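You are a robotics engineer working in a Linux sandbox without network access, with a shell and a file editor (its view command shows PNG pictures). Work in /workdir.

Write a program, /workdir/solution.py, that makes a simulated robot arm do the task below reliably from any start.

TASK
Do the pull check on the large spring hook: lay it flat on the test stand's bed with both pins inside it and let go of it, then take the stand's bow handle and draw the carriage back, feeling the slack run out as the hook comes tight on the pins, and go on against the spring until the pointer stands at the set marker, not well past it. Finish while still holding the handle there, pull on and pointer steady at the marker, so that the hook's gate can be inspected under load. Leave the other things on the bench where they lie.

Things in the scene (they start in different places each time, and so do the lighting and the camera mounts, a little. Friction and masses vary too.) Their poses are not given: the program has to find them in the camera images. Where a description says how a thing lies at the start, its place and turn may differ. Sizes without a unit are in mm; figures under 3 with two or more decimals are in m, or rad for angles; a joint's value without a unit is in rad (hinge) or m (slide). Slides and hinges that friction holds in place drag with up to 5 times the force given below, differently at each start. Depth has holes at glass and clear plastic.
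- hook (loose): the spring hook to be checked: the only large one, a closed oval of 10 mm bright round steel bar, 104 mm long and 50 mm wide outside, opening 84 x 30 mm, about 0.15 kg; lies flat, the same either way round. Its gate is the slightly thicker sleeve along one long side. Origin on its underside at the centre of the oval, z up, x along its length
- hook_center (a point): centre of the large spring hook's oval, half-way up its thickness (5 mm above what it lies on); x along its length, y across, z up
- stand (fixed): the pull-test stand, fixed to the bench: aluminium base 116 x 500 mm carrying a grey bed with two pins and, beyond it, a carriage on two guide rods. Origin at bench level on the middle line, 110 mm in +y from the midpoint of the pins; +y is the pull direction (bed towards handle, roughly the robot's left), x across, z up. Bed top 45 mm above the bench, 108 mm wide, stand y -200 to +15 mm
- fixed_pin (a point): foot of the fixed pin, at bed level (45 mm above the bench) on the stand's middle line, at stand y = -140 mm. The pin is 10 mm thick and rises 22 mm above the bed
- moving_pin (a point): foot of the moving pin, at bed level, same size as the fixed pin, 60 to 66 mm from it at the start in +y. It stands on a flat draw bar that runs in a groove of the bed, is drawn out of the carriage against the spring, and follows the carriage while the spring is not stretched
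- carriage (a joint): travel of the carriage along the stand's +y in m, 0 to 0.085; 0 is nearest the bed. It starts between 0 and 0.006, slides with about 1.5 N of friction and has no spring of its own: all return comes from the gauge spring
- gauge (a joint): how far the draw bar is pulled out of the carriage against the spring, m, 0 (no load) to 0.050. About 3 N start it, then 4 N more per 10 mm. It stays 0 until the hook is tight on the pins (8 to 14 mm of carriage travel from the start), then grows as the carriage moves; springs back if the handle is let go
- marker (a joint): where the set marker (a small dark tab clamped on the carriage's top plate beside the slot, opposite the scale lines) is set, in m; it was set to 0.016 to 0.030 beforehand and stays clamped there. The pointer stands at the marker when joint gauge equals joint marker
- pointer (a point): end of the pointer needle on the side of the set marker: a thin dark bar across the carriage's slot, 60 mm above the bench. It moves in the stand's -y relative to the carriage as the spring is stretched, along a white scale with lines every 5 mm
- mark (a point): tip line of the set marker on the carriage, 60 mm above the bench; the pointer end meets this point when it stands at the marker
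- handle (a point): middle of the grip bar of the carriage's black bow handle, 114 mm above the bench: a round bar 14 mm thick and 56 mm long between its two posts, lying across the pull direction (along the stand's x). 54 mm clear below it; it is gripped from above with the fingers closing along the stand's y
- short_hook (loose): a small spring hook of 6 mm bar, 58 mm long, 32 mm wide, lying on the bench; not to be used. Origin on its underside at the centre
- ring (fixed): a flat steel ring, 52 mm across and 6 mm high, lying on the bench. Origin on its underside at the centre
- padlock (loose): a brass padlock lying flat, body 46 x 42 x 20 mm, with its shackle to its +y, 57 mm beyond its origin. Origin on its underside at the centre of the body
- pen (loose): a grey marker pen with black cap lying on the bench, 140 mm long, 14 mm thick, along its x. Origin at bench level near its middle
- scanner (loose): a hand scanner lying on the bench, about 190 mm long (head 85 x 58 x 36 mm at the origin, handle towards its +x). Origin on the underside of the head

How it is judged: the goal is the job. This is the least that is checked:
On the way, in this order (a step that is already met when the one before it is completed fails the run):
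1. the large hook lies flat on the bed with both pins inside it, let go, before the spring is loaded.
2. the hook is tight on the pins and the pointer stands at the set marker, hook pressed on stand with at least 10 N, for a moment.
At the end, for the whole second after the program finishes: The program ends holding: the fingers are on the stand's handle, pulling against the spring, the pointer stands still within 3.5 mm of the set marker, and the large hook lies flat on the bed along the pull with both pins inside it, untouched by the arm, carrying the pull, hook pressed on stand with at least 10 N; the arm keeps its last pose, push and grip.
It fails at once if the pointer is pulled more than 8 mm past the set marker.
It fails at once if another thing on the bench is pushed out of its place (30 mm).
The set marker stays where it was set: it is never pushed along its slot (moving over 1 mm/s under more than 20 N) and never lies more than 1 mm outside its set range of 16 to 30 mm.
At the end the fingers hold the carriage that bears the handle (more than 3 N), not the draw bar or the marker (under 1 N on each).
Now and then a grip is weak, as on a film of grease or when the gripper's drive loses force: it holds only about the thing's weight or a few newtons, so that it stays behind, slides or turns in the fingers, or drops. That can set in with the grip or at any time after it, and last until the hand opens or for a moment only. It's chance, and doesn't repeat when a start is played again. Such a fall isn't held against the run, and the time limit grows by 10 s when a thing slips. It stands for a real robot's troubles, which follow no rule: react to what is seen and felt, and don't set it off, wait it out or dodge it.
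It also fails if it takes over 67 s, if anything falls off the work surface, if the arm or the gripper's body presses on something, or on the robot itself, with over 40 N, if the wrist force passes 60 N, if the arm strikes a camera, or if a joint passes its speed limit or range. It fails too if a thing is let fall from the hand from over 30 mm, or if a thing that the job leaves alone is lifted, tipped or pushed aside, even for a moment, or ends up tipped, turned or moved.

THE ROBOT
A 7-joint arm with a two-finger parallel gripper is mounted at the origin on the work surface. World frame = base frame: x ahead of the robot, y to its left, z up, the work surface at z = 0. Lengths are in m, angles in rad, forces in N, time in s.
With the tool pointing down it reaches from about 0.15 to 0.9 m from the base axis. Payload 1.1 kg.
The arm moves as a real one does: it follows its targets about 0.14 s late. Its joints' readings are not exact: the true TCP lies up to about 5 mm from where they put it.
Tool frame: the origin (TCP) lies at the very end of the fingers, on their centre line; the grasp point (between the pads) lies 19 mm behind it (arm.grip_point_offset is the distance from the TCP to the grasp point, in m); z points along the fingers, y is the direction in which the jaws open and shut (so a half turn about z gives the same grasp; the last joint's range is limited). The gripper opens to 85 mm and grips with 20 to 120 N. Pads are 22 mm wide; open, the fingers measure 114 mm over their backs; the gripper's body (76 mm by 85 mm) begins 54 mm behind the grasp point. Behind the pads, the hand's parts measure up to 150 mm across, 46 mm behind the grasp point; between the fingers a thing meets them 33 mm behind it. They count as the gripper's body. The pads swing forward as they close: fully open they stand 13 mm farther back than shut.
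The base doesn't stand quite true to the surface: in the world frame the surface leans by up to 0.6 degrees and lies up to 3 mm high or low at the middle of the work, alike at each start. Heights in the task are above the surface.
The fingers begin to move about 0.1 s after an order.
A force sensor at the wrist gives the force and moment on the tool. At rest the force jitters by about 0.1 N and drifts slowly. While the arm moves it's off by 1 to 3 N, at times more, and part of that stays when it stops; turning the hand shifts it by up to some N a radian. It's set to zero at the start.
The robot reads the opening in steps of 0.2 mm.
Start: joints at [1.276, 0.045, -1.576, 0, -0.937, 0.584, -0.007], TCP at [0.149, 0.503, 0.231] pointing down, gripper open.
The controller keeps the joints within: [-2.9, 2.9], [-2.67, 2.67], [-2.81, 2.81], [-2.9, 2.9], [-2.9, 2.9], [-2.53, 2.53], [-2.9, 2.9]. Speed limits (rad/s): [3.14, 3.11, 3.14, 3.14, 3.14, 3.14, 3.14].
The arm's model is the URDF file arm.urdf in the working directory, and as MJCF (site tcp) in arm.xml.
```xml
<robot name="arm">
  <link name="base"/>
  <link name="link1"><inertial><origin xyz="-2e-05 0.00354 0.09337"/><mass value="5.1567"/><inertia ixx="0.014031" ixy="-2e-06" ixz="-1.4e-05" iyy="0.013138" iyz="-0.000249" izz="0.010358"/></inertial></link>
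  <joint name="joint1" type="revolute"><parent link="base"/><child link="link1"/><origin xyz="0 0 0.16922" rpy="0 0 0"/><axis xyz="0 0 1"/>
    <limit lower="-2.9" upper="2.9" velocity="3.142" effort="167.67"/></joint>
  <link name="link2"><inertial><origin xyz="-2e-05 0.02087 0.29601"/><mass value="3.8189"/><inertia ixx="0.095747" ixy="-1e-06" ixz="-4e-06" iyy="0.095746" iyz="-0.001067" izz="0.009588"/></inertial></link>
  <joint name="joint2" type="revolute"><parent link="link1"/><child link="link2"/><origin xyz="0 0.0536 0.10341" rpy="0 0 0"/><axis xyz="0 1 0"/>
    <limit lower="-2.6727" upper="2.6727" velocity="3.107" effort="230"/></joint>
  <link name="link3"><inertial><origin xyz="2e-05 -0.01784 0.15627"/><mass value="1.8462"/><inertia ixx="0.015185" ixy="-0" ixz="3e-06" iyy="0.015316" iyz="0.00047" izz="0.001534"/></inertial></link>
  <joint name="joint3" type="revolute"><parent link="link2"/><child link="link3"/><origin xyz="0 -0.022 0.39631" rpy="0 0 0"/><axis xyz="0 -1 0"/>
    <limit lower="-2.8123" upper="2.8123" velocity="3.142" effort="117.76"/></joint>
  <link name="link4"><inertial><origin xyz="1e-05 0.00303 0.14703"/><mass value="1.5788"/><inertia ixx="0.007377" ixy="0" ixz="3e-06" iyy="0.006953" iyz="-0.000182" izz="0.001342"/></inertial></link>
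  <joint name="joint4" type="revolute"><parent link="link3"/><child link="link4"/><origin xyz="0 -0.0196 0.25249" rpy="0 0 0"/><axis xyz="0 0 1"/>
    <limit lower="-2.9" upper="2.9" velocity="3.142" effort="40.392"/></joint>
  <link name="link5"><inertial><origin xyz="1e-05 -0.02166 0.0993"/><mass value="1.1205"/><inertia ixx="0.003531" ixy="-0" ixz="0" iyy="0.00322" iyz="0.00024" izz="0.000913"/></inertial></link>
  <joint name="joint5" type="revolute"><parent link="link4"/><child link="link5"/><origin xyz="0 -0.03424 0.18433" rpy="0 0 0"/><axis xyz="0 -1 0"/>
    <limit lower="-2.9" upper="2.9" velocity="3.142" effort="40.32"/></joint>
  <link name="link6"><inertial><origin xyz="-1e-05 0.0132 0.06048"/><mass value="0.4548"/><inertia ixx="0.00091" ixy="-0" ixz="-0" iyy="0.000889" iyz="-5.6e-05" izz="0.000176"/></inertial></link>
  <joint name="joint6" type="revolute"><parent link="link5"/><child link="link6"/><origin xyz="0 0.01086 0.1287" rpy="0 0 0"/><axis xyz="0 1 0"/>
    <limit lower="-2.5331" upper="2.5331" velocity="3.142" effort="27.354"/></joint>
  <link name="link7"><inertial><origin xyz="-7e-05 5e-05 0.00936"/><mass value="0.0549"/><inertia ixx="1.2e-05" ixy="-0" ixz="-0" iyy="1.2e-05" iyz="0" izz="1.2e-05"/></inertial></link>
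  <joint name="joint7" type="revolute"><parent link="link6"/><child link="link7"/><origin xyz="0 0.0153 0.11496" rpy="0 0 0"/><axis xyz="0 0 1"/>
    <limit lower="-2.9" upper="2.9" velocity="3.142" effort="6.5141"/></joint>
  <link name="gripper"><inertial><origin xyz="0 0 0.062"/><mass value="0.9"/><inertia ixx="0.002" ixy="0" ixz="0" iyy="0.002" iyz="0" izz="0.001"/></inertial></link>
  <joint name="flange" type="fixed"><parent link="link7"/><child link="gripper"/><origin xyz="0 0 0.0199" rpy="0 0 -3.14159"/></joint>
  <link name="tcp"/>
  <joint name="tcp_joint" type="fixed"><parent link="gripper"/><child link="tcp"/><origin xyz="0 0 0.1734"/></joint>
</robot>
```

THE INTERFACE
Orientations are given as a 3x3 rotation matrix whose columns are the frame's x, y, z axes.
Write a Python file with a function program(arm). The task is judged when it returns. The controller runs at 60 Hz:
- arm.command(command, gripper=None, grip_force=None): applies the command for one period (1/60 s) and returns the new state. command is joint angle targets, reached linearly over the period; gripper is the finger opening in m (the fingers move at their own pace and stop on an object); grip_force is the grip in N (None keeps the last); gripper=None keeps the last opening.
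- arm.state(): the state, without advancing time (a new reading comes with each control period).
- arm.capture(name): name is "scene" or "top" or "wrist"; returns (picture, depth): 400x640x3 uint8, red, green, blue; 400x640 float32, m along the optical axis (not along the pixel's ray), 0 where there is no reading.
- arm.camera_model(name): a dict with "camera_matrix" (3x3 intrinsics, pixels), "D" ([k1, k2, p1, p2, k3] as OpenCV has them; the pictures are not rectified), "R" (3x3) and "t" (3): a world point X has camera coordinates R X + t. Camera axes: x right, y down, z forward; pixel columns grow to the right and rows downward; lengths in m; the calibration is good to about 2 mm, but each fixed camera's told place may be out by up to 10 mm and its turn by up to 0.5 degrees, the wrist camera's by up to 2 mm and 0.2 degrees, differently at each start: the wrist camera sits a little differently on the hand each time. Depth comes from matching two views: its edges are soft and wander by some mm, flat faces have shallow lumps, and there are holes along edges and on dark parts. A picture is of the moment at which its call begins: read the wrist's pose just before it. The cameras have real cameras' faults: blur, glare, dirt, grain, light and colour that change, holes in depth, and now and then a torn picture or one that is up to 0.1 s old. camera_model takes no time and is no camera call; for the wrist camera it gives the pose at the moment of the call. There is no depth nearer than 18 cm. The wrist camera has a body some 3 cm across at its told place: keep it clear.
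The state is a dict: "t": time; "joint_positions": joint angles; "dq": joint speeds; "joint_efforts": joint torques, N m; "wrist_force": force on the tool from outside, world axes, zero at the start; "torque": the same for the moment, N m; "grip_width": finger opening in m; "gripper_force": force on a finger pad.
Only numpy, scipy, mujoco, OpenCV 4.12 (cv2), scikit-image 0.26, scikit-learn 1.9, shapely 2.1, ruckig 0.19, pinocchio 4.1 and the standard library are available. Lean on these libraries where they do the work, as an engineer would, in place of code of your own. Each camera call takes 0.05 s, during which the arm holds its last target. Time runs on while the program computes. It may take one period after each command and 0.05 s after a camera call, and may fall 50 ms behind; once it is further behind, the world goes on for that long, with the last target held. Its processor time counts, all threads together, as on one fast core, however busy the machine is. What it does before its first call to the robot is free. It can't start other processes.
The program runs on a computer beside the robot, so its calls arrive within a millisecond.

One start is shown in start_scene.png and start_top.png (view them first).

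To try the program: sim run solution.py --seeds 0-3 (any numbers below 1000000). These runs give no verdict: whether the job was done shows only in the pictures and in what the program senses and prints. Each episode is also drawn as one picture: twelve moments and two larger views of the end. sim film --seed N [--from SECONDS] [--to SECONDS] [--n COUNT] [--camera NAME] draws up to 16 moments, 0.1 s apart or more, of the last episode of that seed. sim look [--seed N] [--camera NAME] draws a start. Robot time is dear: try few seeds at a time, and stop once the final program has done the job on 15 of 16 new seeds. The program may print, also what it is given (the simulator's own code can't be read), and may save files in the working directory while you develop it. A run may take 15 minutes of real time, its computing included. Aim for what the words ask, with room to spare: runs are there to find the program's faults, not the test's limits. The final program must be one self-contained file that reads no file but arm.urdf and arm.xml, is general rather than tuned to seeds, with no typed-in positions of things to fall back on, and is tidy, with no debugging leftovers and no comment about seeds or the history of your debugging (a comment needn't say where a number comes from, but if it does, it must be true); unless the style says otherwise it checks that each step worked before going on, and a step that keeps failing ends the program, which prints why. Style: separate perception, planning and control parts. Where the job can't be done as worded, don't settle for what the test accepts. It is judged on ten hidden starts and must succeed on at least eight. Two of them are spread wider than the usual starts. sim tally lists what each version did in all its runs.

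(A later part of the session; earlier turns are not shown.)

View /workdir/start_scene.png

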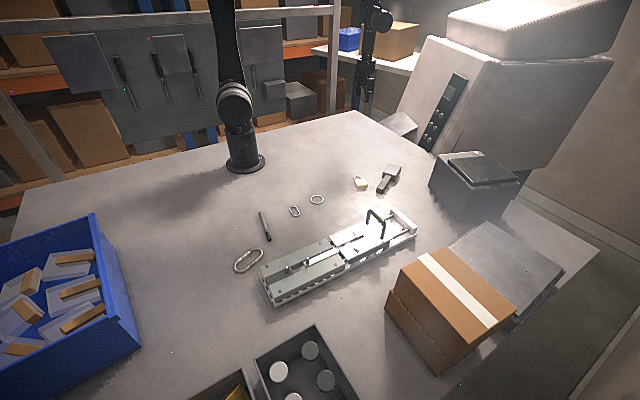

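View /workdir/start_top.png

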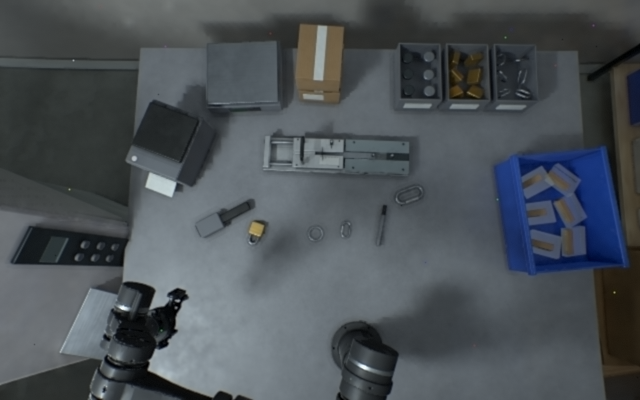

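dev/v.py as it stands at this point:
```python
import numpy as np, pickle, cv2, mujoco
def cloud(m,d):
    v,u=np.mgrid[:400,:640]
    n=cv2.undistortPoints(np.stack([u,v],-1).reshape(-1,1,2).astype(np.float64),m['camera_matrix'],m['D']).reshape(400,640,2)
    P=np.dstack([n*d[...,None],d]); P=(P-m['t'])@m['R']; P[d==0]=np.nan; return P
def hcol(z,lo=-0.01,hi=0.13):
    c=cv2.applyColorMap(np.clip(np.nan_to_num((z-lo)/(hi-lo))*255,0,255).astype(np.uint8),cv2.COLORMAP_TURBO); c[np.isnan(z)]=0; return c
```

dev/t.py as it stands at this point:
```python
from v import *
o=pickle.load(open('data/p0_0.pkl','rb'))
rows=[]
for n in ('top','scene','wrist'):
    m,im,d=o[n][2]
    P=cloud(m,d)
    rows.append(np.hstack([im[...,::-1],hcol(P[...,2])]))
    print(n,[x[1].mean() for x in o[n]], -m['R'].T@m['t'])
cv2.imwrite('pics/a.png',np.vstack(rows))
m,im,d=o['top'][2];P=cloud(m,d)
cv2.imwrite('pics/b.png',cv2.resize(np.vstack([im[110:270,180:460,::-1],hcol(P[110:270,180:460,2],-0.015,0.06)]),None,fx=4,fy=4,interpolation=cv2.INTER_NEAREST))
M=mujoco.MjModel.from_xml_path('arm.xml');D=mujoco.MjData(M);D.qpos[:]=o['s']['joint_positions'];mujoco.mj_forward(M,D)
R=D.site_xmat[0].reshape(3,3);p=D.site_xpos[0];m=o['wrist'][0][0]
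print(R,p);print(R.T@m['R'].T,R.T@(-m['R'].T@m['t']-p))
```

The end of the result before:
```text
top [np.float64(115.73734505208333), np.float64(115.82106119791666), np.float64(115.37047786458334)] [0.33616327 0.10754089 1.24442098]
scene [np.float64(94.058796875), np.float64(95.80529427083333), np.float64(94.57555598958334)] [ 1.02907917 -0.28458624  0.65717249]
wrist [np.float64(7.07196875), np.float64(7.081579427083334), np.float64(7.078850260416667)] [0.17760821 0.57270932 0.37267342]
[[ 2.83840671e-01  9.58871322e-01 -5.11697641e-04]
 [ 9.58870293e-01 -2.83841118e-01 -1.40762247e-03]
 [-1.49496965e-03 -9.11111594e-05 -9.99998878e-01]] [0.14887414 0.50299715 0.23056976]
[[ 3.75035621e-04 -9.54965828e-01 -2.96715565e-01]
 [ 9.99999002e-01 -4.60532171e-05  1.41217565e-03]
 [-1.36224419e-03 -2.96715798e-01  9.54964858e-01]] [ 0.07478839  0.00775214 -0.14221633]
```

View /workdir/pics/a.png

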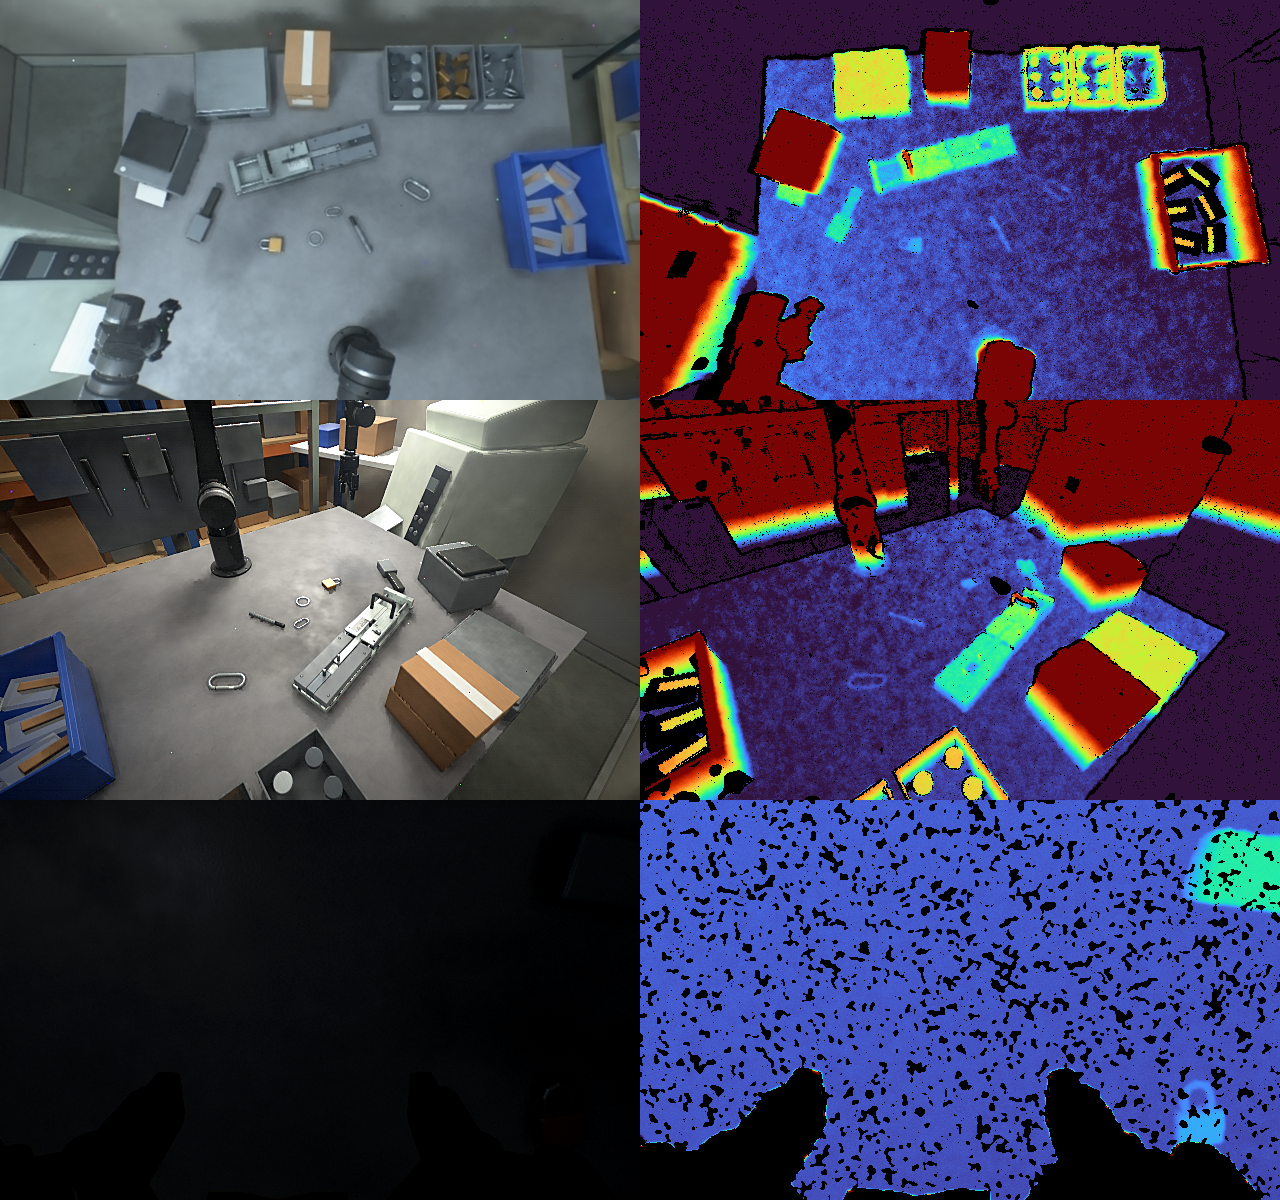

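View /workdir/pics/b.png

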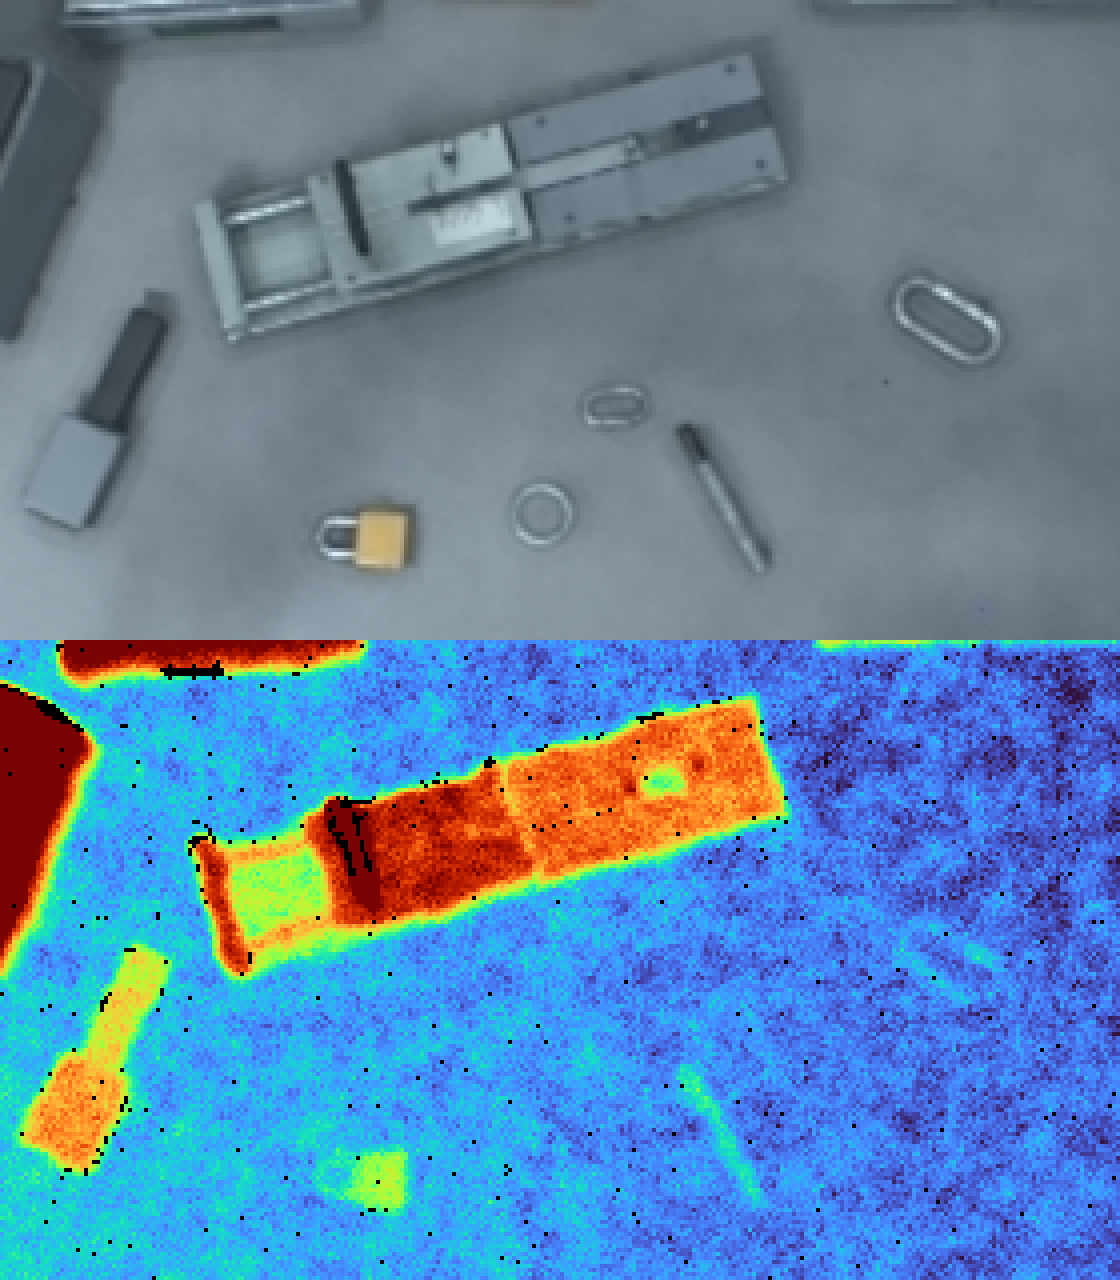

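```bash
cd /workdir; cat > dev/base.py <<'E'
import cv2, mujoco, numpy as np
from scipy import ndimage
from scipy.spatial.transform import Rotation
cv2.setNumThreads(1)
DT=1/60
M=mujoco.MjModel.from_xml_path('arm.xml');D=mujoco.MjData(M)
def fk(q):
    D.qpos[:]=q;mujoco.mj_kinematics(M,D);return D.site_xpos[0].copy(),D.site_xmat[0].reshape(3,3).copy()
def ik(p,R,q):
    q=q.copy();J=np.zeros((6,7))
    for i in range(30):
        p0,R0=fk(q);e=np.r_[p-p0,Rotation.from_matrix(R@R0.T).as_rotvec()]
        if np.abs(e).max()<1e-5:break
        mujoco.mj_comPos(M,D);mujoco.mj_jacSite(M,D,J[:3],J[3:],0)
        q+=J.T@np.linalg.solve(J@J.T+1e-5*np.eye(6),e)
    return q
def down(yaw,pitch=0):
    c,s=np.cos(yaw),np.sin(yaw)
    return np.array([[c,s,0],[s,-c,0],[0,0,-1.]])@Rotation.from_rotvec([0,pitch,0]).as_matrix()
class Mv:
    def __init__(s,arm): s.arm=arm; s.q=arm.state()['joint_positions'].copy()
    def go(s,p,R,T):
        p0,R0=fk(s.q);rv=Rotation.from_matrix(R@R0.T).as_rotvec();n=int(T*60)
        for i in range(1,n+1):
            u=i/n;u=u**3*(10-15*u+6*u*u)
            s.q=ik(p0+u*(p-p0),Rotation.from_rotvec(rv*u).as_matrix()@R0,s.q);s.arm.command(s.q)
    def wait(s,T,**k):
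        for i in range(int(T*60)):s.arm.command(s.q,**k)
def cloud(m,d):
    v,u=np.mgrid[:400,:640]
    n=cv2.undistortPoints(np.stack([u,v],-1).reshape(-1,1,2).astype(np.float64),m['camera_matrix'],m['D']).reshape(400,640,2)
    P=np.dstack([n*d[...,None],d]); P=(P-m['t'])@m['R']; P[d==0]=np.nan; return P
def stand(m,d):
    P=cloud(m,d);ok=(abs(P[...,2])<.02)&(P[...,0]>.2)&(P[...,0]<.8)&(abs(P[...,1])<.4)
    Q=P[ok];A=np.c_[Q[:,:2],np.ones(len(Q))];k=np.ones(len(Q),bool)
    for i in range(4):
        c=np.linalg.lstsq(A[k],Q[k,2],rcond=None)[0];k=abs(A@c-Q[:,2])<.005
    h=P[...,2]-P[...,:2]@c[:2]-c[2]
    L,n=ndimage.label(ndimage.binary_opening(ndimage.binary_closing(h>.02),iterations=3));best=None
    for i in range(1,n+1):
        Q=P[(L==i)&(h>.02)]
        if len(Q)<500:continue
        r=cv2.minAreaRect(Q[:,:2].astype(np.float32));e=abs(max(r[1])-.5)+abs(min(r[1])-.116)
        if best is None or e<best[0]:best=(e,r)
    r=best[1];a=np.radians(r[2])+(np.pi/2 if r[1][0]>r[1][1] else 0);a=(a+np.pi/2)%np.pi-np.pi/2
    return np.array(r[0]),a
E
cat dev/base.py > dev/p1.py; cat >> dev/p1.py <<'E'
import pickle,os
def program(arm):
    out={}
    def snap(k,n='wrist',c=2):
        out[k]=[(arm.camera_model(n),)+tuple(arm.capture(n))+(arm.state(),) for i in range(c)]
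        print(k,[x[1].mean().round() for x in out[k]],arm.state()['t'],arm.state()['joint_positions'].round(2),arm.state()['wrist_force'].round(2))
    snap('top','top',3);snap('scene','scene',3);snap('w0')
    c,a=stand(out['top'][0][0],out['top'][0][2]);print(c,a);out['stand']=(c,a)
    ex=np.array([np.cos(a),np.sin(a),0]);ey=np.array([-np.sin(a),np.cos(a),0]);c=np.r_[c,0]
    mv=Mv(arm)
    for k,x,y,z,T in(('car',-.03,.06,.16,2.5),('bed',-.03,-.15,.13,1.2)):
        mv.go(c+ex*x+ey*y+[0,0,z],down(a),T);mv.wait(.5);snap(k)
    mv.go(np.array([.43,-.18,.14]),down(0),1.5);mv.wait(.5);snap('hook')
    pickle.dump(out,open('data/p1_%d.pkl'%len([f for f in os.listdir('data') if f[:2]=='p1']),'wb'))
E
sim run dev/p1.py --seeds 1; sim run dev/p1.py --seeds 2;sim run dev/p1.py --seeds 3
cat > dev/t.py <<'E'
from v import *
import sys
o=pickle.load(open(sys.argv[1],'rb'))
rows=[]
for n in sys.argv[2:]:
    m,im,d=o[n][-1][:3]
    P=cloud(m,d)
    rows.append(np.hstack([im[...,::-1],hcol(P[...,2],-0.01,0.03 if n=='hook' else 0.12)]))
cv2.imwrite('pics/a.png',np.vstack(rows))
E
python3 dev/t.py data/p1_0.pkl car bed hook
```

View /workdir/pics/a.png

```text
seed 1: ran (8.77 s, 0.07 s of it while the program computed)
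  peaks (forces smoothed over 0.04 s; joint_speed as a share of its limit): {'wrist_N': 0.86, 'joint_speed': 0.24}
  printed:
    top [np.float64(116.0), np.float64(116.0), np.float64(115.0)] 0.15 [ 1.28  0.05 -1.58  0.   -0.94  0.58 -0.01] [ 0.05  0.   -0.02]
    scene [np.float64(94.0), np.float64(96.0), np.float64(95.0)] 0.3 [ 1.28  0.05 -1.58  0.   -0.94  0.58 -0.01] [-0.06 -0.06  0.  ]
    w0 [np.float64(7.0), np.float64(7.0)] 0.4 [ 1.28  0.05 -1.58  0.   -0.94  0.58 -0.01] [ 0.11  0.02 -0.04]
    [0.64374453 0.1721715 ] 0.25915145666155404
    car [np.float64(6.0), np.float64(6.0)] 3.575 [ 0.35  0.35 -1.38  0.   -0.81  0.6   0.09] [-1.9  -0.08 -0.  ]
    bed [np.float64(9.0), np.float64(9.0)] 5.375 [ 0.02  0.4  -1.38  0.   -0.78  0.58 -0.24] [-2.06 -0.17 -0.1 ]
    hook [np.float64(7.0), np.float64(7.0)] 7.475 [-0.4  -0.03 -1.84  0.   -0.91  0.42 -0.4 ] [-2.42  0.04  0.21]
seed 1 drawn, picture: /workdir/pics/film_2_1.png
1 run
seed 2: ran (8.77 s, 0.07 s of it while the program computed)
  peaks (forces smoothed over 0.04 s; joint_speed as a share of its limit): {'wrist_N': 0.82, 'joint_speed': 0.27}
  printed:
    top [np.float64(86.0), np.float64(87.0), np.float64(87.0)] 0.15 [ 1.28  0.05 -1.58  0.   -0.94  0.58 -0.01] [-0.03  0.    0.  ]
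    scene [np.float64(98.0), np.float64(102.0), np.float64(101.0)] 0.3 [ 1.28  0.05 -1.58  0.   -0.94  0.58 -0.01] [ 0.06 -0.08  0.  ]
    w0 [np.float64(97.0), np.float64(97.0)] 0.4 [ 1.28  0.05 -1.58  0.   -0.94  0.58 -0.01] [ 0.09 -0.07  0.02]
    [0.61159617 0.07889599] -0.05672919280226818
    car [np.float64(100.0), np.float64(100.0)] 3.575 [ 0.23  0.26 -1.49  0.   -0.83  0.56  0.29] [-0.73 -0.49  0.17]
    bed [np.float64(109.0), np.float64(109.0)] 5.375 [-0.13  0.23 -1.58  0.   -0.83  0.5  -0.07] [-0.9  -0.23  0.08]
    hook [np.float64(100.0), np.float64(101.0)] 7.475 [-0.4  -0.03 -1.84  0.   -0.91  0.42 -0.4 ] [-0.91 -0.45  0.1 ]
seed 2 drawn, picture: /workdir/pics/film_3_2.png
1 run
seed 3: ran (8.77 s, 0.07 s of it while the program computed)
  peaks (forces smoothed over 0.04 s; joint_speed as a share of its limit): {'wrist_N': 0.82, 'joint_speed': 0.32}
  printed:
    top [np.float64(102.0), np.float64(101.0), np.float64(101.0)] 0.15 [ 1.28  0.05 -1.58  0.   -0.94  0.58 -0.01] [ 0.02 -0.03 -0.08]
    scene [np.float64(115.0), np.float64(119.0), np.float64(110.0)] 0.3 [ 1.28  0.05 -1.58  0.   -0.94  0.58 -0.01] [-0.03  0.03 -0.04]
    w0 [np.float64(48.0), np.float64(48.0)] 0.4 [ 1.28  0.05 -1.58  0.   -0.94  0.58 -0.01] [-0.03 -0.07 -0.01]
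    [ 6.62198484e-01 -1.11281872e-04] 0.12071549125262426
    car [np.float64(51.0), np.float64(51.0)] 3.5667 [ 0.08  0.32 -1.42  0.   -0.82  0.59 -0.04] [-0.03 -0.76 -0.09]
    bed [np.float64(54.0), np.float64(54.0)] 5.3667 [-0.24  0.44 -1.33  0.   -0.77  0.6  -0.36] [ 0.19 -0.53 -0.2 ]
    hook [np.float64(50.0), np.float64(50.0)] 7.4667 [-0.4  -0.03 -1.84  0.   -0.91  0.42 -0.4 ] [ 0.1  -0.81 -0.31]
seed 3 drawn, picture: /workdir/pics/film_4_3.png
1 run
```

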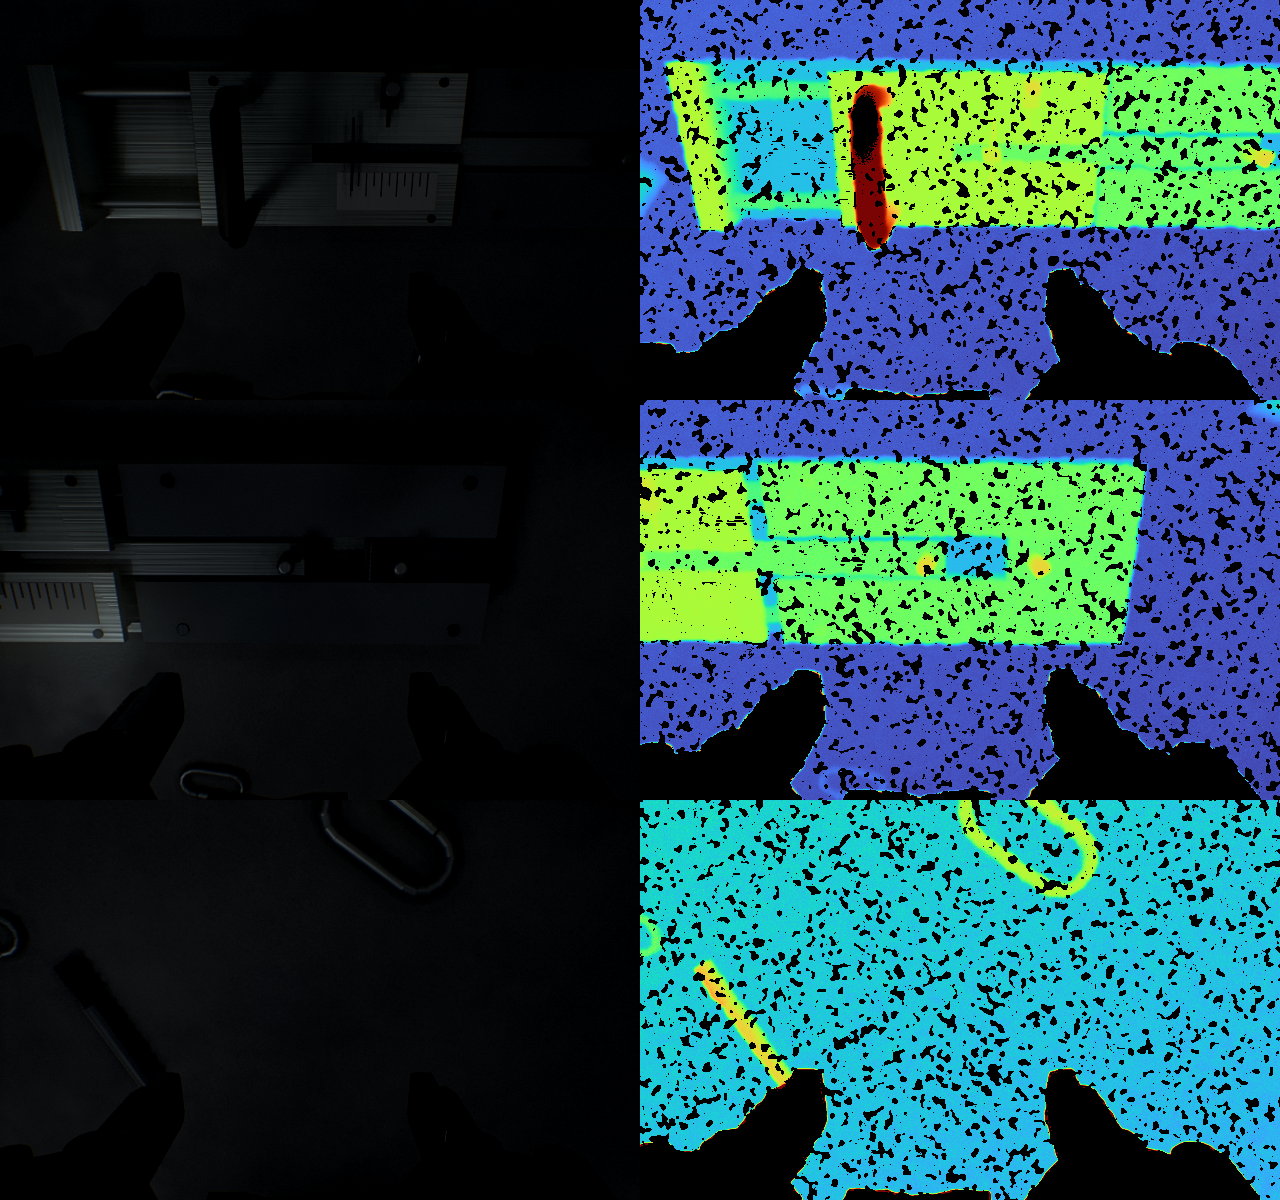

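```bash
cd /workdir; python3 dev/t.py data/p1_1.pkl car bed hook; cat >> dev/v.py <<'E'
def ortho(m,img,o,ex,ey,xr,yr,res):
    xs=np.arange(xr[0],xr[1],res);ys=np.arange(yr[0],yr[1],res)
    P=o+xs[:,None,None]*ex+ys[None,:,None]*ey
    uv=cv2.projectPoints(P.reshape(-1,3),cv2.Rodrigues(m['R'])[0],m['t'],m['camera_matrix'],m['D'])[0].reshape(len(xs),len(ys),2).astype(np.float32)
    return cv2.remap(img,uv,None,cv2.INTER_CUBIC)
E
cat > dev/t2.py <<'E'
from v import *
rows=[]
for i in range(3):
    o=pickle.load(open('data/p1_%d.pkl'%i,'rb'));c,a=o['stand']
    ex=np.array([np.cos(a),np.sin(a),0]);ey=np.array([-np.sin(a),np.cos(a),0])
    m,im,d=o['car'][1][:3];P=cloud(m,d);l=(P-np.r_[c,0])@np.c_[ex,ey,[0,0,1]]
    z=np.nanmedian(l[(abs(l[...,0])<.04)&(abs(l[...,1]-.03)<.03)][:,2]);print(z)
    g=ortho(m,im,np.r_[c,z],ex,ey,(-.06,.06),(-.05,.16),.0003).astype(float)
    g=np.clip(g/np.percentile(g,99),0,1)**.6*255
    h=ortho(m,l[...,2].astype(np.float32),np.r_[c,z],ex,ey,(-.06,.06),(-.05,.16),.0003)
    rows.append(np.hstack([g[...,::-1].astype(np.uint8),hcol(h-z,-.015,.015)]))
cv2.imwrite('pics/b.png',np.vstack(rows))
E
python3 dev/t2.py
```

View /workdir/pics/a.png

View /workdir/pics/b.png

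```text
0.05628674461859785
0.055138228335088565
0.0560868149714999
```

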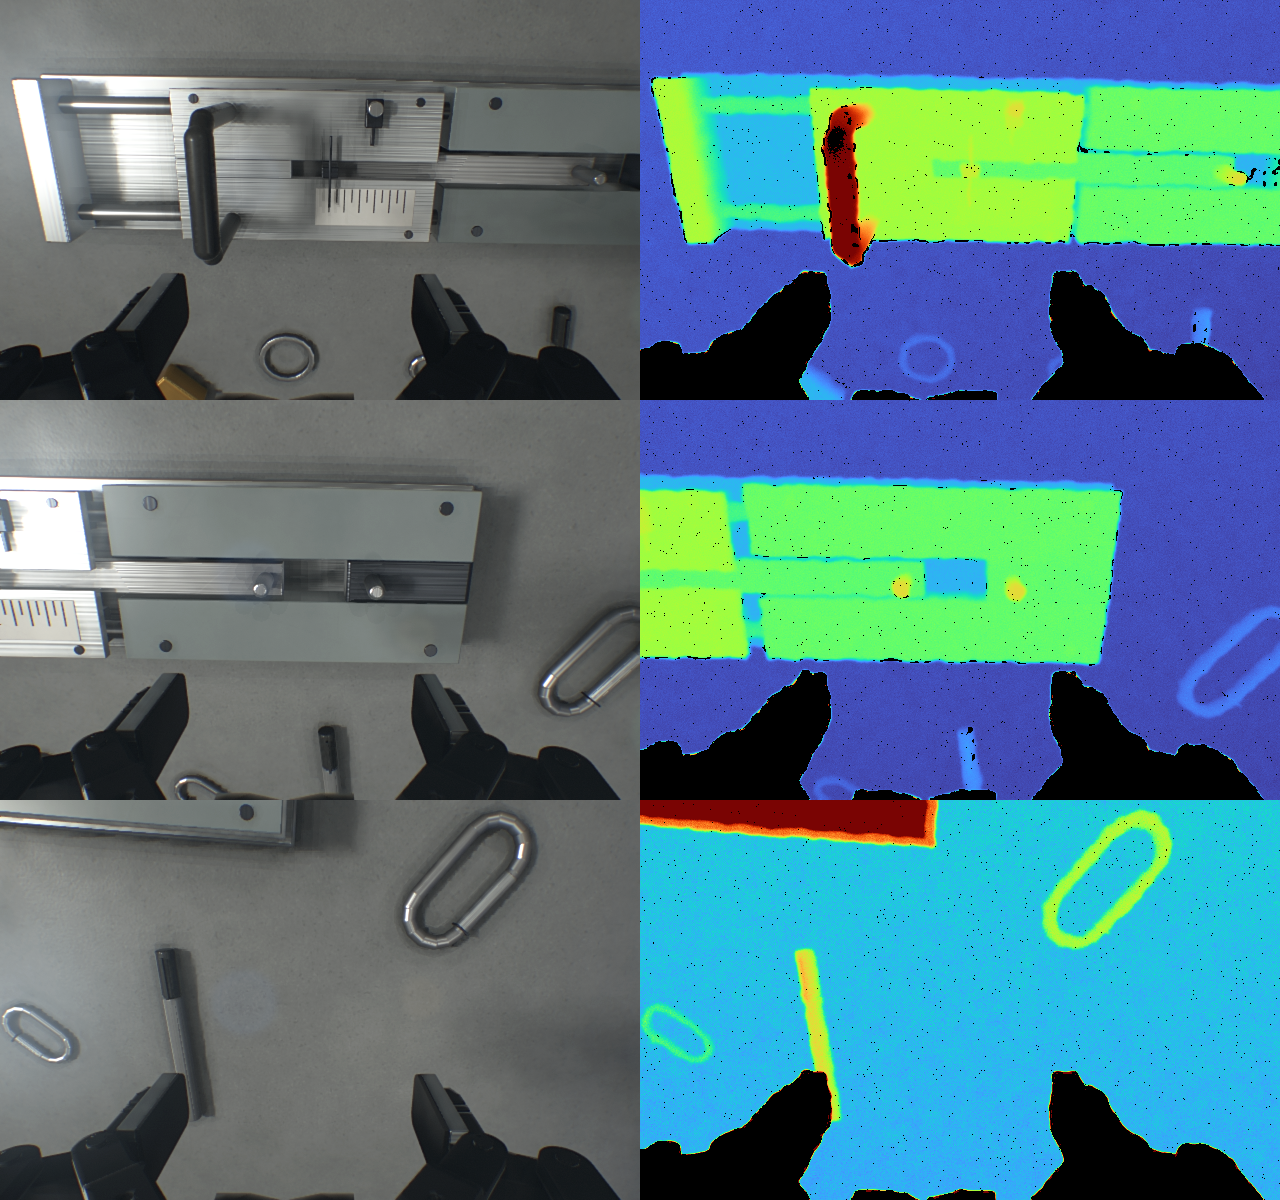

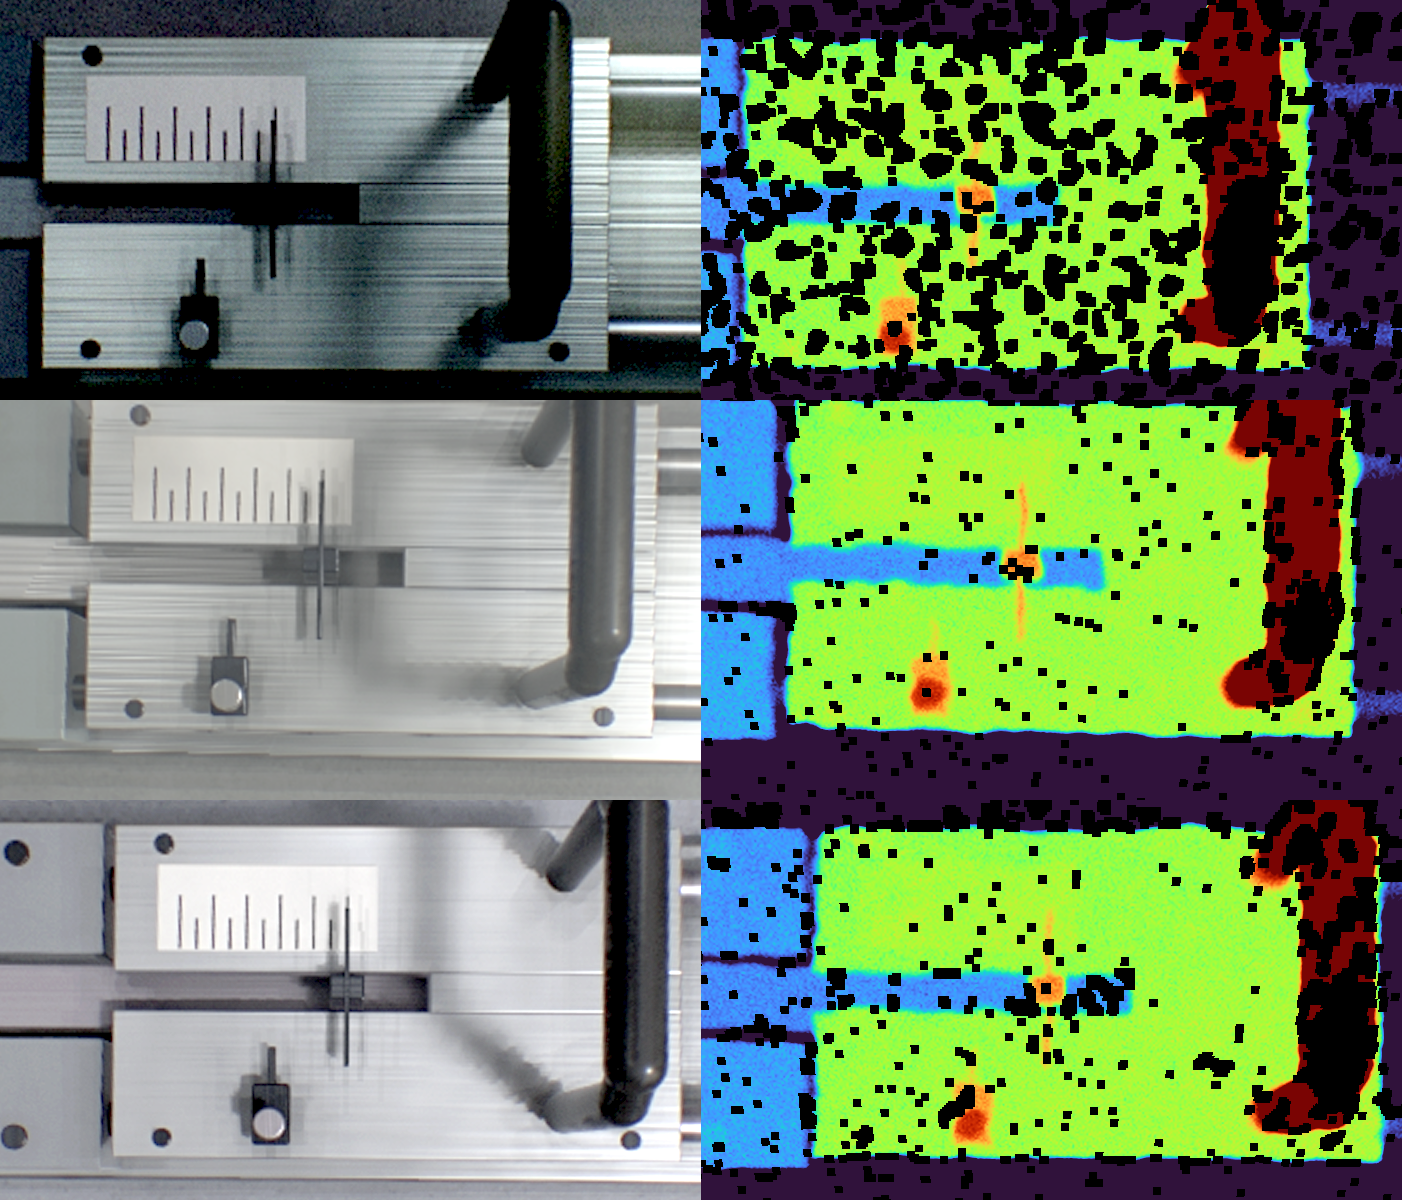

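```bash
cd /workdir; cat > dev/p2.py <<'E'
import numpy as np, pickle, os
def program(arm):
    out={}
    for n in ('top','scene'):
        m=arm.camera_model(n)
        out[n]=[(m,)+tuple(arm.capture(n)) for i in range(3)]
    out['w0']=[(arm.camera_model('wrist'),)+tuple(arm.capture('wrist'))]
    print(out['w0'][0][1].mean())
    pickle.dump(out,open('data/p2_%d.pkl'%os.getpid(),'wb'))
E
for s in $(seq 10 21); do sim run dev/p2.py --seeds $s | tail -2 | head -1; mv $(ls data/p2_*.pkl) data/c_$s.pkl; done
cat > dev/t.py <<'E'
from v import *
ims=[pickle.load(open('data/c_%d.pkl'%s,'rb'))['top'][0][1][40:330,110:560,::-1] for s in range(10,22)]
cv2.imwrite('pics/a.png',np.vstack([np.hstack(ims[i:i+3]) for i in range(0,12,3)]))
rows=[]
for i in range(3):
    o=pickle.load(open('data/p1_%d.pkl'%i,'rb'));c,a=o['stand']
    ex=np.array([np.cos(a),np.sin(a),0]);ey=np.array([-np.sin(a),np.cos(a),0])
    L=np.vstack([((cloud(f[0],f[2])-np.r_[c,0])@np.c_[ex,ey,[0,0,1]]).reshape(-1,3) for k in('car','bed') for f in o[k]]);L=L[np.isfinite(L[:,0])]*1000
    H=np.full((160,560),np.nan,np.float32);k=(abs(L[:,0])<79)&(abs(L[:,1])<279);L=L[k];L=L[np.argsort(L[:,2])]
    H[(L[:,0]+80).astype(int),(L[:,1]+280).astype(int)]=L[:,2]
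    im=cv2.resize(hcol(H,-5,125),None,fx=2.5,fy=2.5,interpolation=0)
    for y in range(0,560,20): cv2.line(im,(int(y*2.5),0),(int(y*2.5),20),(255,255,255));cv2.putText(im,str(y-280),(int(y*2.5),35),0,.35,(255,255,255))
    rows.append(im)
    if i==1:
        print(np.round(H[92,::3]).tolist());print(np.round(H[55,::3]).tolist());print(np.round(H[10:150:2,200]).tolist(),np.round(H[10:150:2,490]).tolist())
cv2.imwrite('pics/b.png',np.vstack(rows))
E
python3 dev/t.py
```

View /workdir/pics/a.png

View /workdir/pics/b.png

```text
    110.59411458333334
    105.69872786458333
    7.452884114583333
    96.82231380208333
    92.13226432291667
    113.46179427083334
    92.04786328125
    24.96244921875
    16.8591640625
    12.01508984375
    6.576380208333333
    5.02285546875
[nan, 2.0, 2.0, 2.0, 2.0, 8.0, nan, nan, nan, nan, nan, 47.0, 47.0, 46.0, 47.0, 47.0, 48.0, 47.0, 47.0, 47.0, 47.0, 47.0, 47.0, 47.0, 47.0, 48.0, 47.0, 48.0, 47.0, 47.0, 47.0, 47.0, 48.0, 48.0, 47.0, 47.0, 47.0, 48.0, 48.0, 47.0, 47.0, 48.0, 48.0, 48.0, 48.0, 48.0, 48.0, 48.0, 48.0, 48.0, 49.0, 47.0, 48.0, 48.0, 48.0, 48.0, 48.0, 48.0, 48.0, 48.0, 47.0, 47.0, 48.0, 48.0, 48.0, 48.0, 47.0, 47.0, 48.0, 47.0, 48.0, 48.0, 48.0, 48.0, 48.0, 48.0, 49.0, 48.0, 47.0, 48.0, 48.0, 48.0, 48.0, 40.0, nan, 56.0, 56.0, 56.0, 56.0, 56.0, 56.0, 57.0, 56.0, 56.0, 56.0, 56.0, 56.0, 56.0, 55.0, 58.0, 58.0, 56.0, 56.0, 55.0, 56.0, 56.0, 56.0, 57.0, 57.0, 57.0, 56.0, 56.0, 56.0, 56.0, 56.0, 56.0, 56.0, 56.0, 55.0, 56.0, 57.0, 57.0, 56.0, 55.0, 56.0, 56.0, 56.0, 56.0, 121.0, 123.0, 123.0, 124.0, 119.0, 113.0, nan, nan, nan, nan, nan, nan, 56.0, 56.0, 53.0, 46.0, 39.0, nan, nan, 23.0, 23.0, 23.0, 24.0, 22.0, 23.0, 24.0, 24.0, 23.0, 23.0, 24.0, 24.0, 23.0, 23.0, 24.0, 24.0, 24.0, 23.0, 24.0, 22.0, 24.0, 57.0, 59.0, 57.0, 58.0, 59.0, 57.0, 54.0, 50.0, nan, nan, nan, nan, nan, nan, nan, nan, nan, 13.0, nan]
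[nan, 1.0, 1.0, 2.0, 3.0, nan, nan, nan, nan, nan, nan, 46.0, 46.0, 47.0, 47.0, 47.0, 47.0, 46.0, 47.0, 47.0, 47.0, 47.0, 46.0, 47.0, 46.0, 47.0, 47.0, 46.0, 47.0, 48.0, 49.0, 47.0, 47.0, 46.0, 46.0, 46.0, 41.0, 23.0, 23.0, 45.0, 41.0, 45.0, 46.0, 46.0, 45.0, 45.0, 46.0, 45.0, 43.0, 43.0, 45.0, 44.0, 44.0, 46.0, 47.0, 45.0, 45.0, 46.0, 45.0, 45.0, 45.0, 46.0, 46.0, 47.0, 46.0, 47.0, 47.0, 46.0, 46.0, 47.0, 48.0, 46.0, 46.0, 47.0, 47.0, 47.0, 47.0, 47.0, 47.0, 48.0, 47.0, 46.0, 45.0, 35.0, 41.0, 54.0, 56.0, 55.0, 55.0, 55.0, 56.0, 57.0, 57.0, 57.0, 57.0, 56.0, 56.0, 56.0, 56.0, 56.0, 56.0, 56.0, 57.0, 56.0, 56.0, 56.0, 56.0, 58.0, 57.0, 62.0, 56.0, 58.0, 55.0, 55.0, 56.0, 56.0, 56.0, 55.0, 56.0, 55.0, 55.0, 56.0, 56.0, 56.0, 56.0, 57.0, 55.0, 56.0, 56.0, 123.0, 124.0, 124.0, 120.0, 113.0, nan, nan, nan, nan, nan, nan, 58.0, 57.0, 52.0, nan, 40.0, nan, nan, 23.0, 22.0, 23.0, 23.0, 23.0, 23.0, 24.0, 24.0, 23.0, 23.0, 23.0, 23.0, 23.0, 23.0, 23.0, 24.0, 23.0, 24.0, 24.0, 23.0, 22.0, 55.0, 58.0, 57.0, 57.0, 56.0, 57.0, nan, nan, 48.0, nan, nan, 36.0, nan, 30.0, nan, nan, 18.0, nan, nan]
[35.0, 43.0, 45.0, 46.0, 47.0, 48.0, 48.0, 47.0, 47.0, 47.0, 48.0, 46.0, 47.0, 47.0, 47.0, 47.0, 48.0, 47.0, 47.0, 47.0, 48.0, 47.0, 47.0, 45.0, 45.0, 47.0, 46.0, 46.0, 47.0, 47.0, 47.0, 47.0, 46.0, 47.0, 45.0, 44.0, 47.0, 48.0, 47.0, 48.0, 48.0, 48.0, 48.0, 48.0, 47.0, 47.0, 47.0, 48.0, 48.0, 48.0, 47.0, 48.0, 48.0, 48.0, 48.0, 48.0, 47.0, 27.0, 21.0, 4.0, 4.0, 2.0, 3.0, 3.0, 3.0, 3.0, 3.0, 4.0, 3.0, 3.0] [11.0, 13.0, nan, 21.0, 23.0, 23.0, 24.0, 28.0, nan, 36.0, 40.0, 42.0, 43.0, 43.0, 42.0, 24.0, 23.0, 24.0, 23.0, 23.0, 23.0, 24.0, 24.0, 23.0, 24.0, 24.0, 22.0, 24.0, 23.0, 24.0, 24.0, 24.0, 23.0, 23.0, 24.0, 23.0, 23.0, 23.0, 24.0, 24.0, 24.0, 24.0, 24.0, 24.0, 24.0, 23.0, 26.0, 37.0, 41.0, 43.0, 43.0, 43.0, 42.0, 32.0, 24.0, 24.0, 24.0, 24.0, 25.0, 24.0, 11.0, 4.0, 4.0, 4.0, 4.0, 4.0, 2.0, 4.0, 4.0, 4.0]
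```

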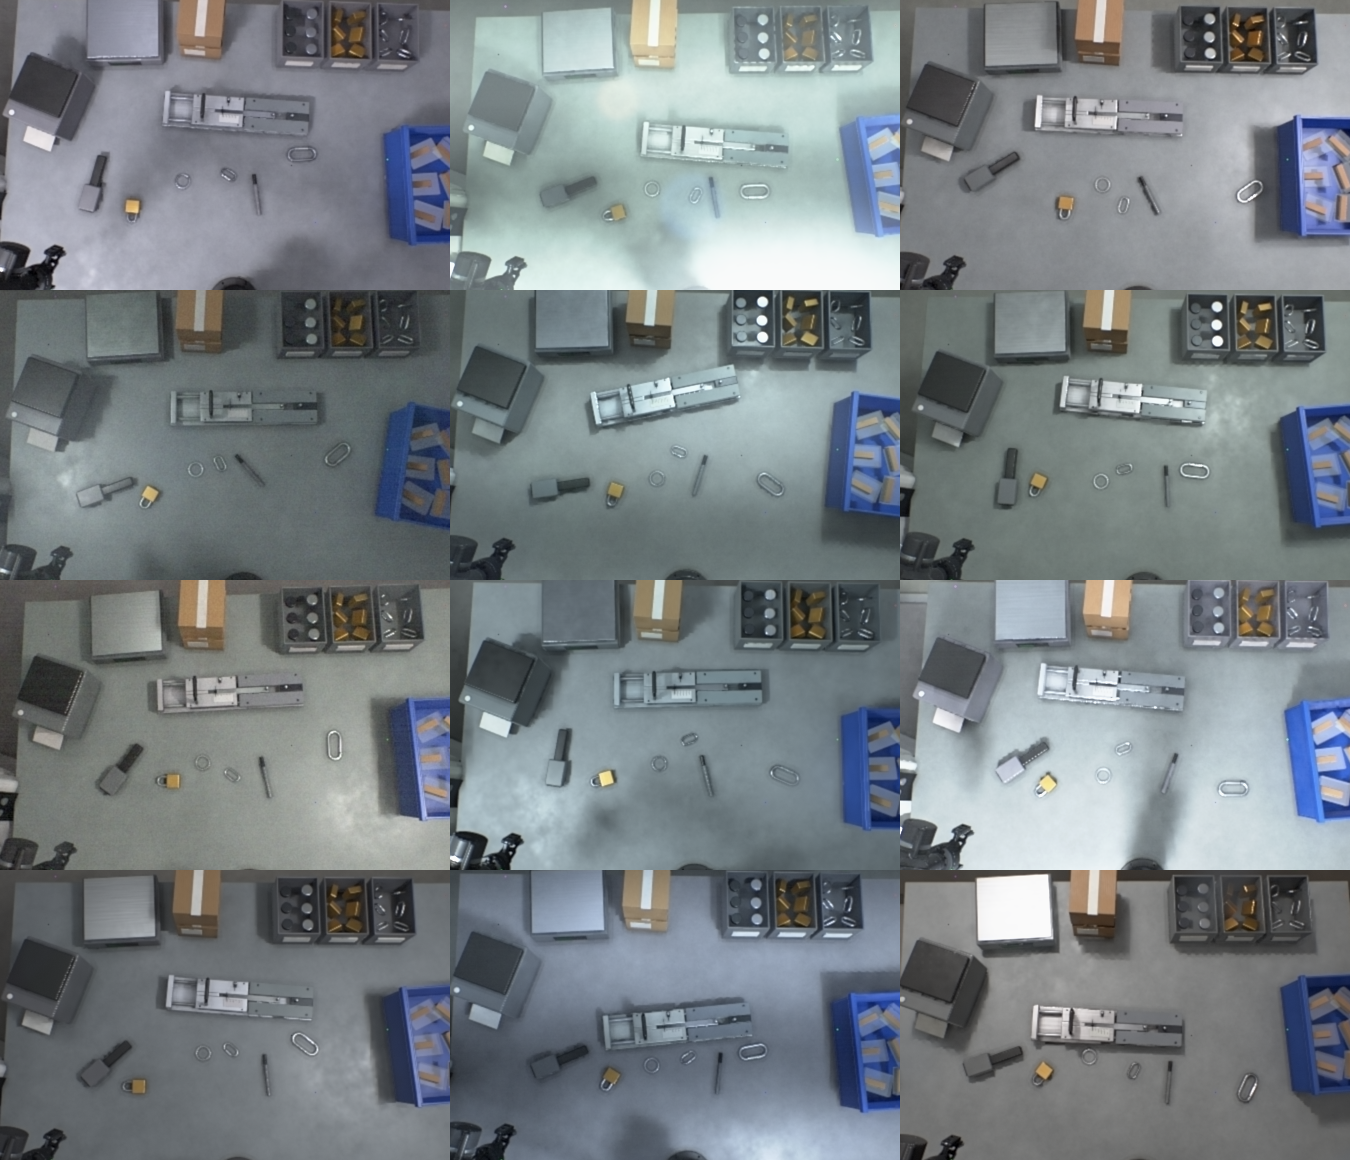

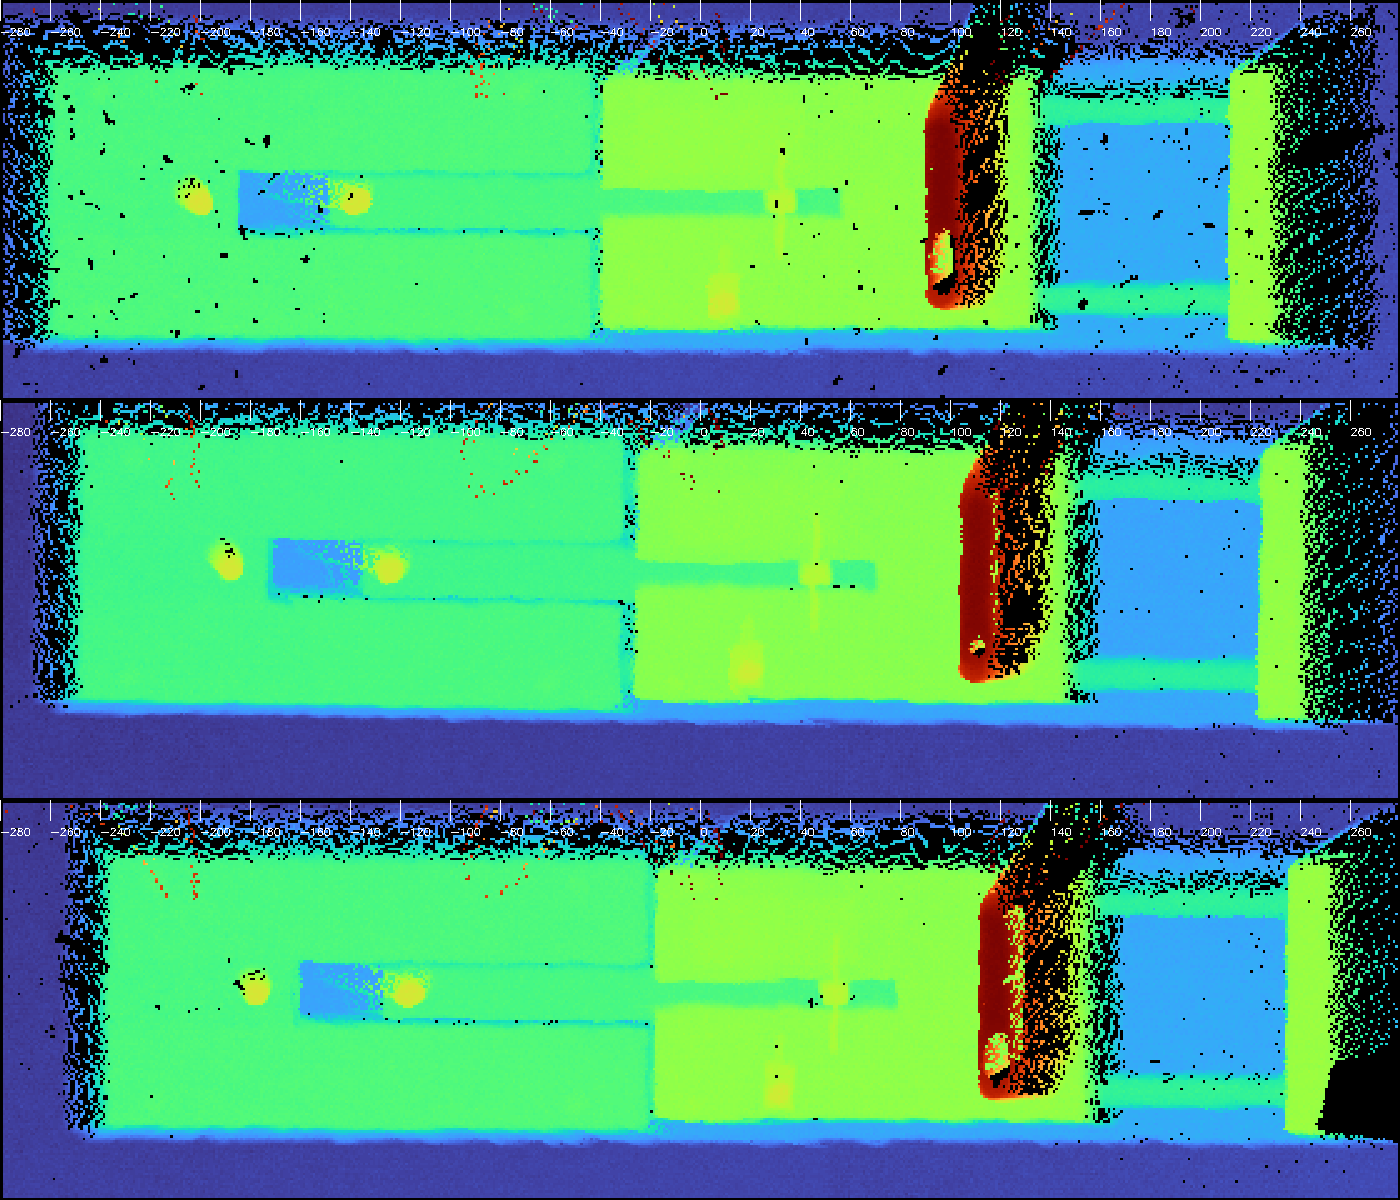

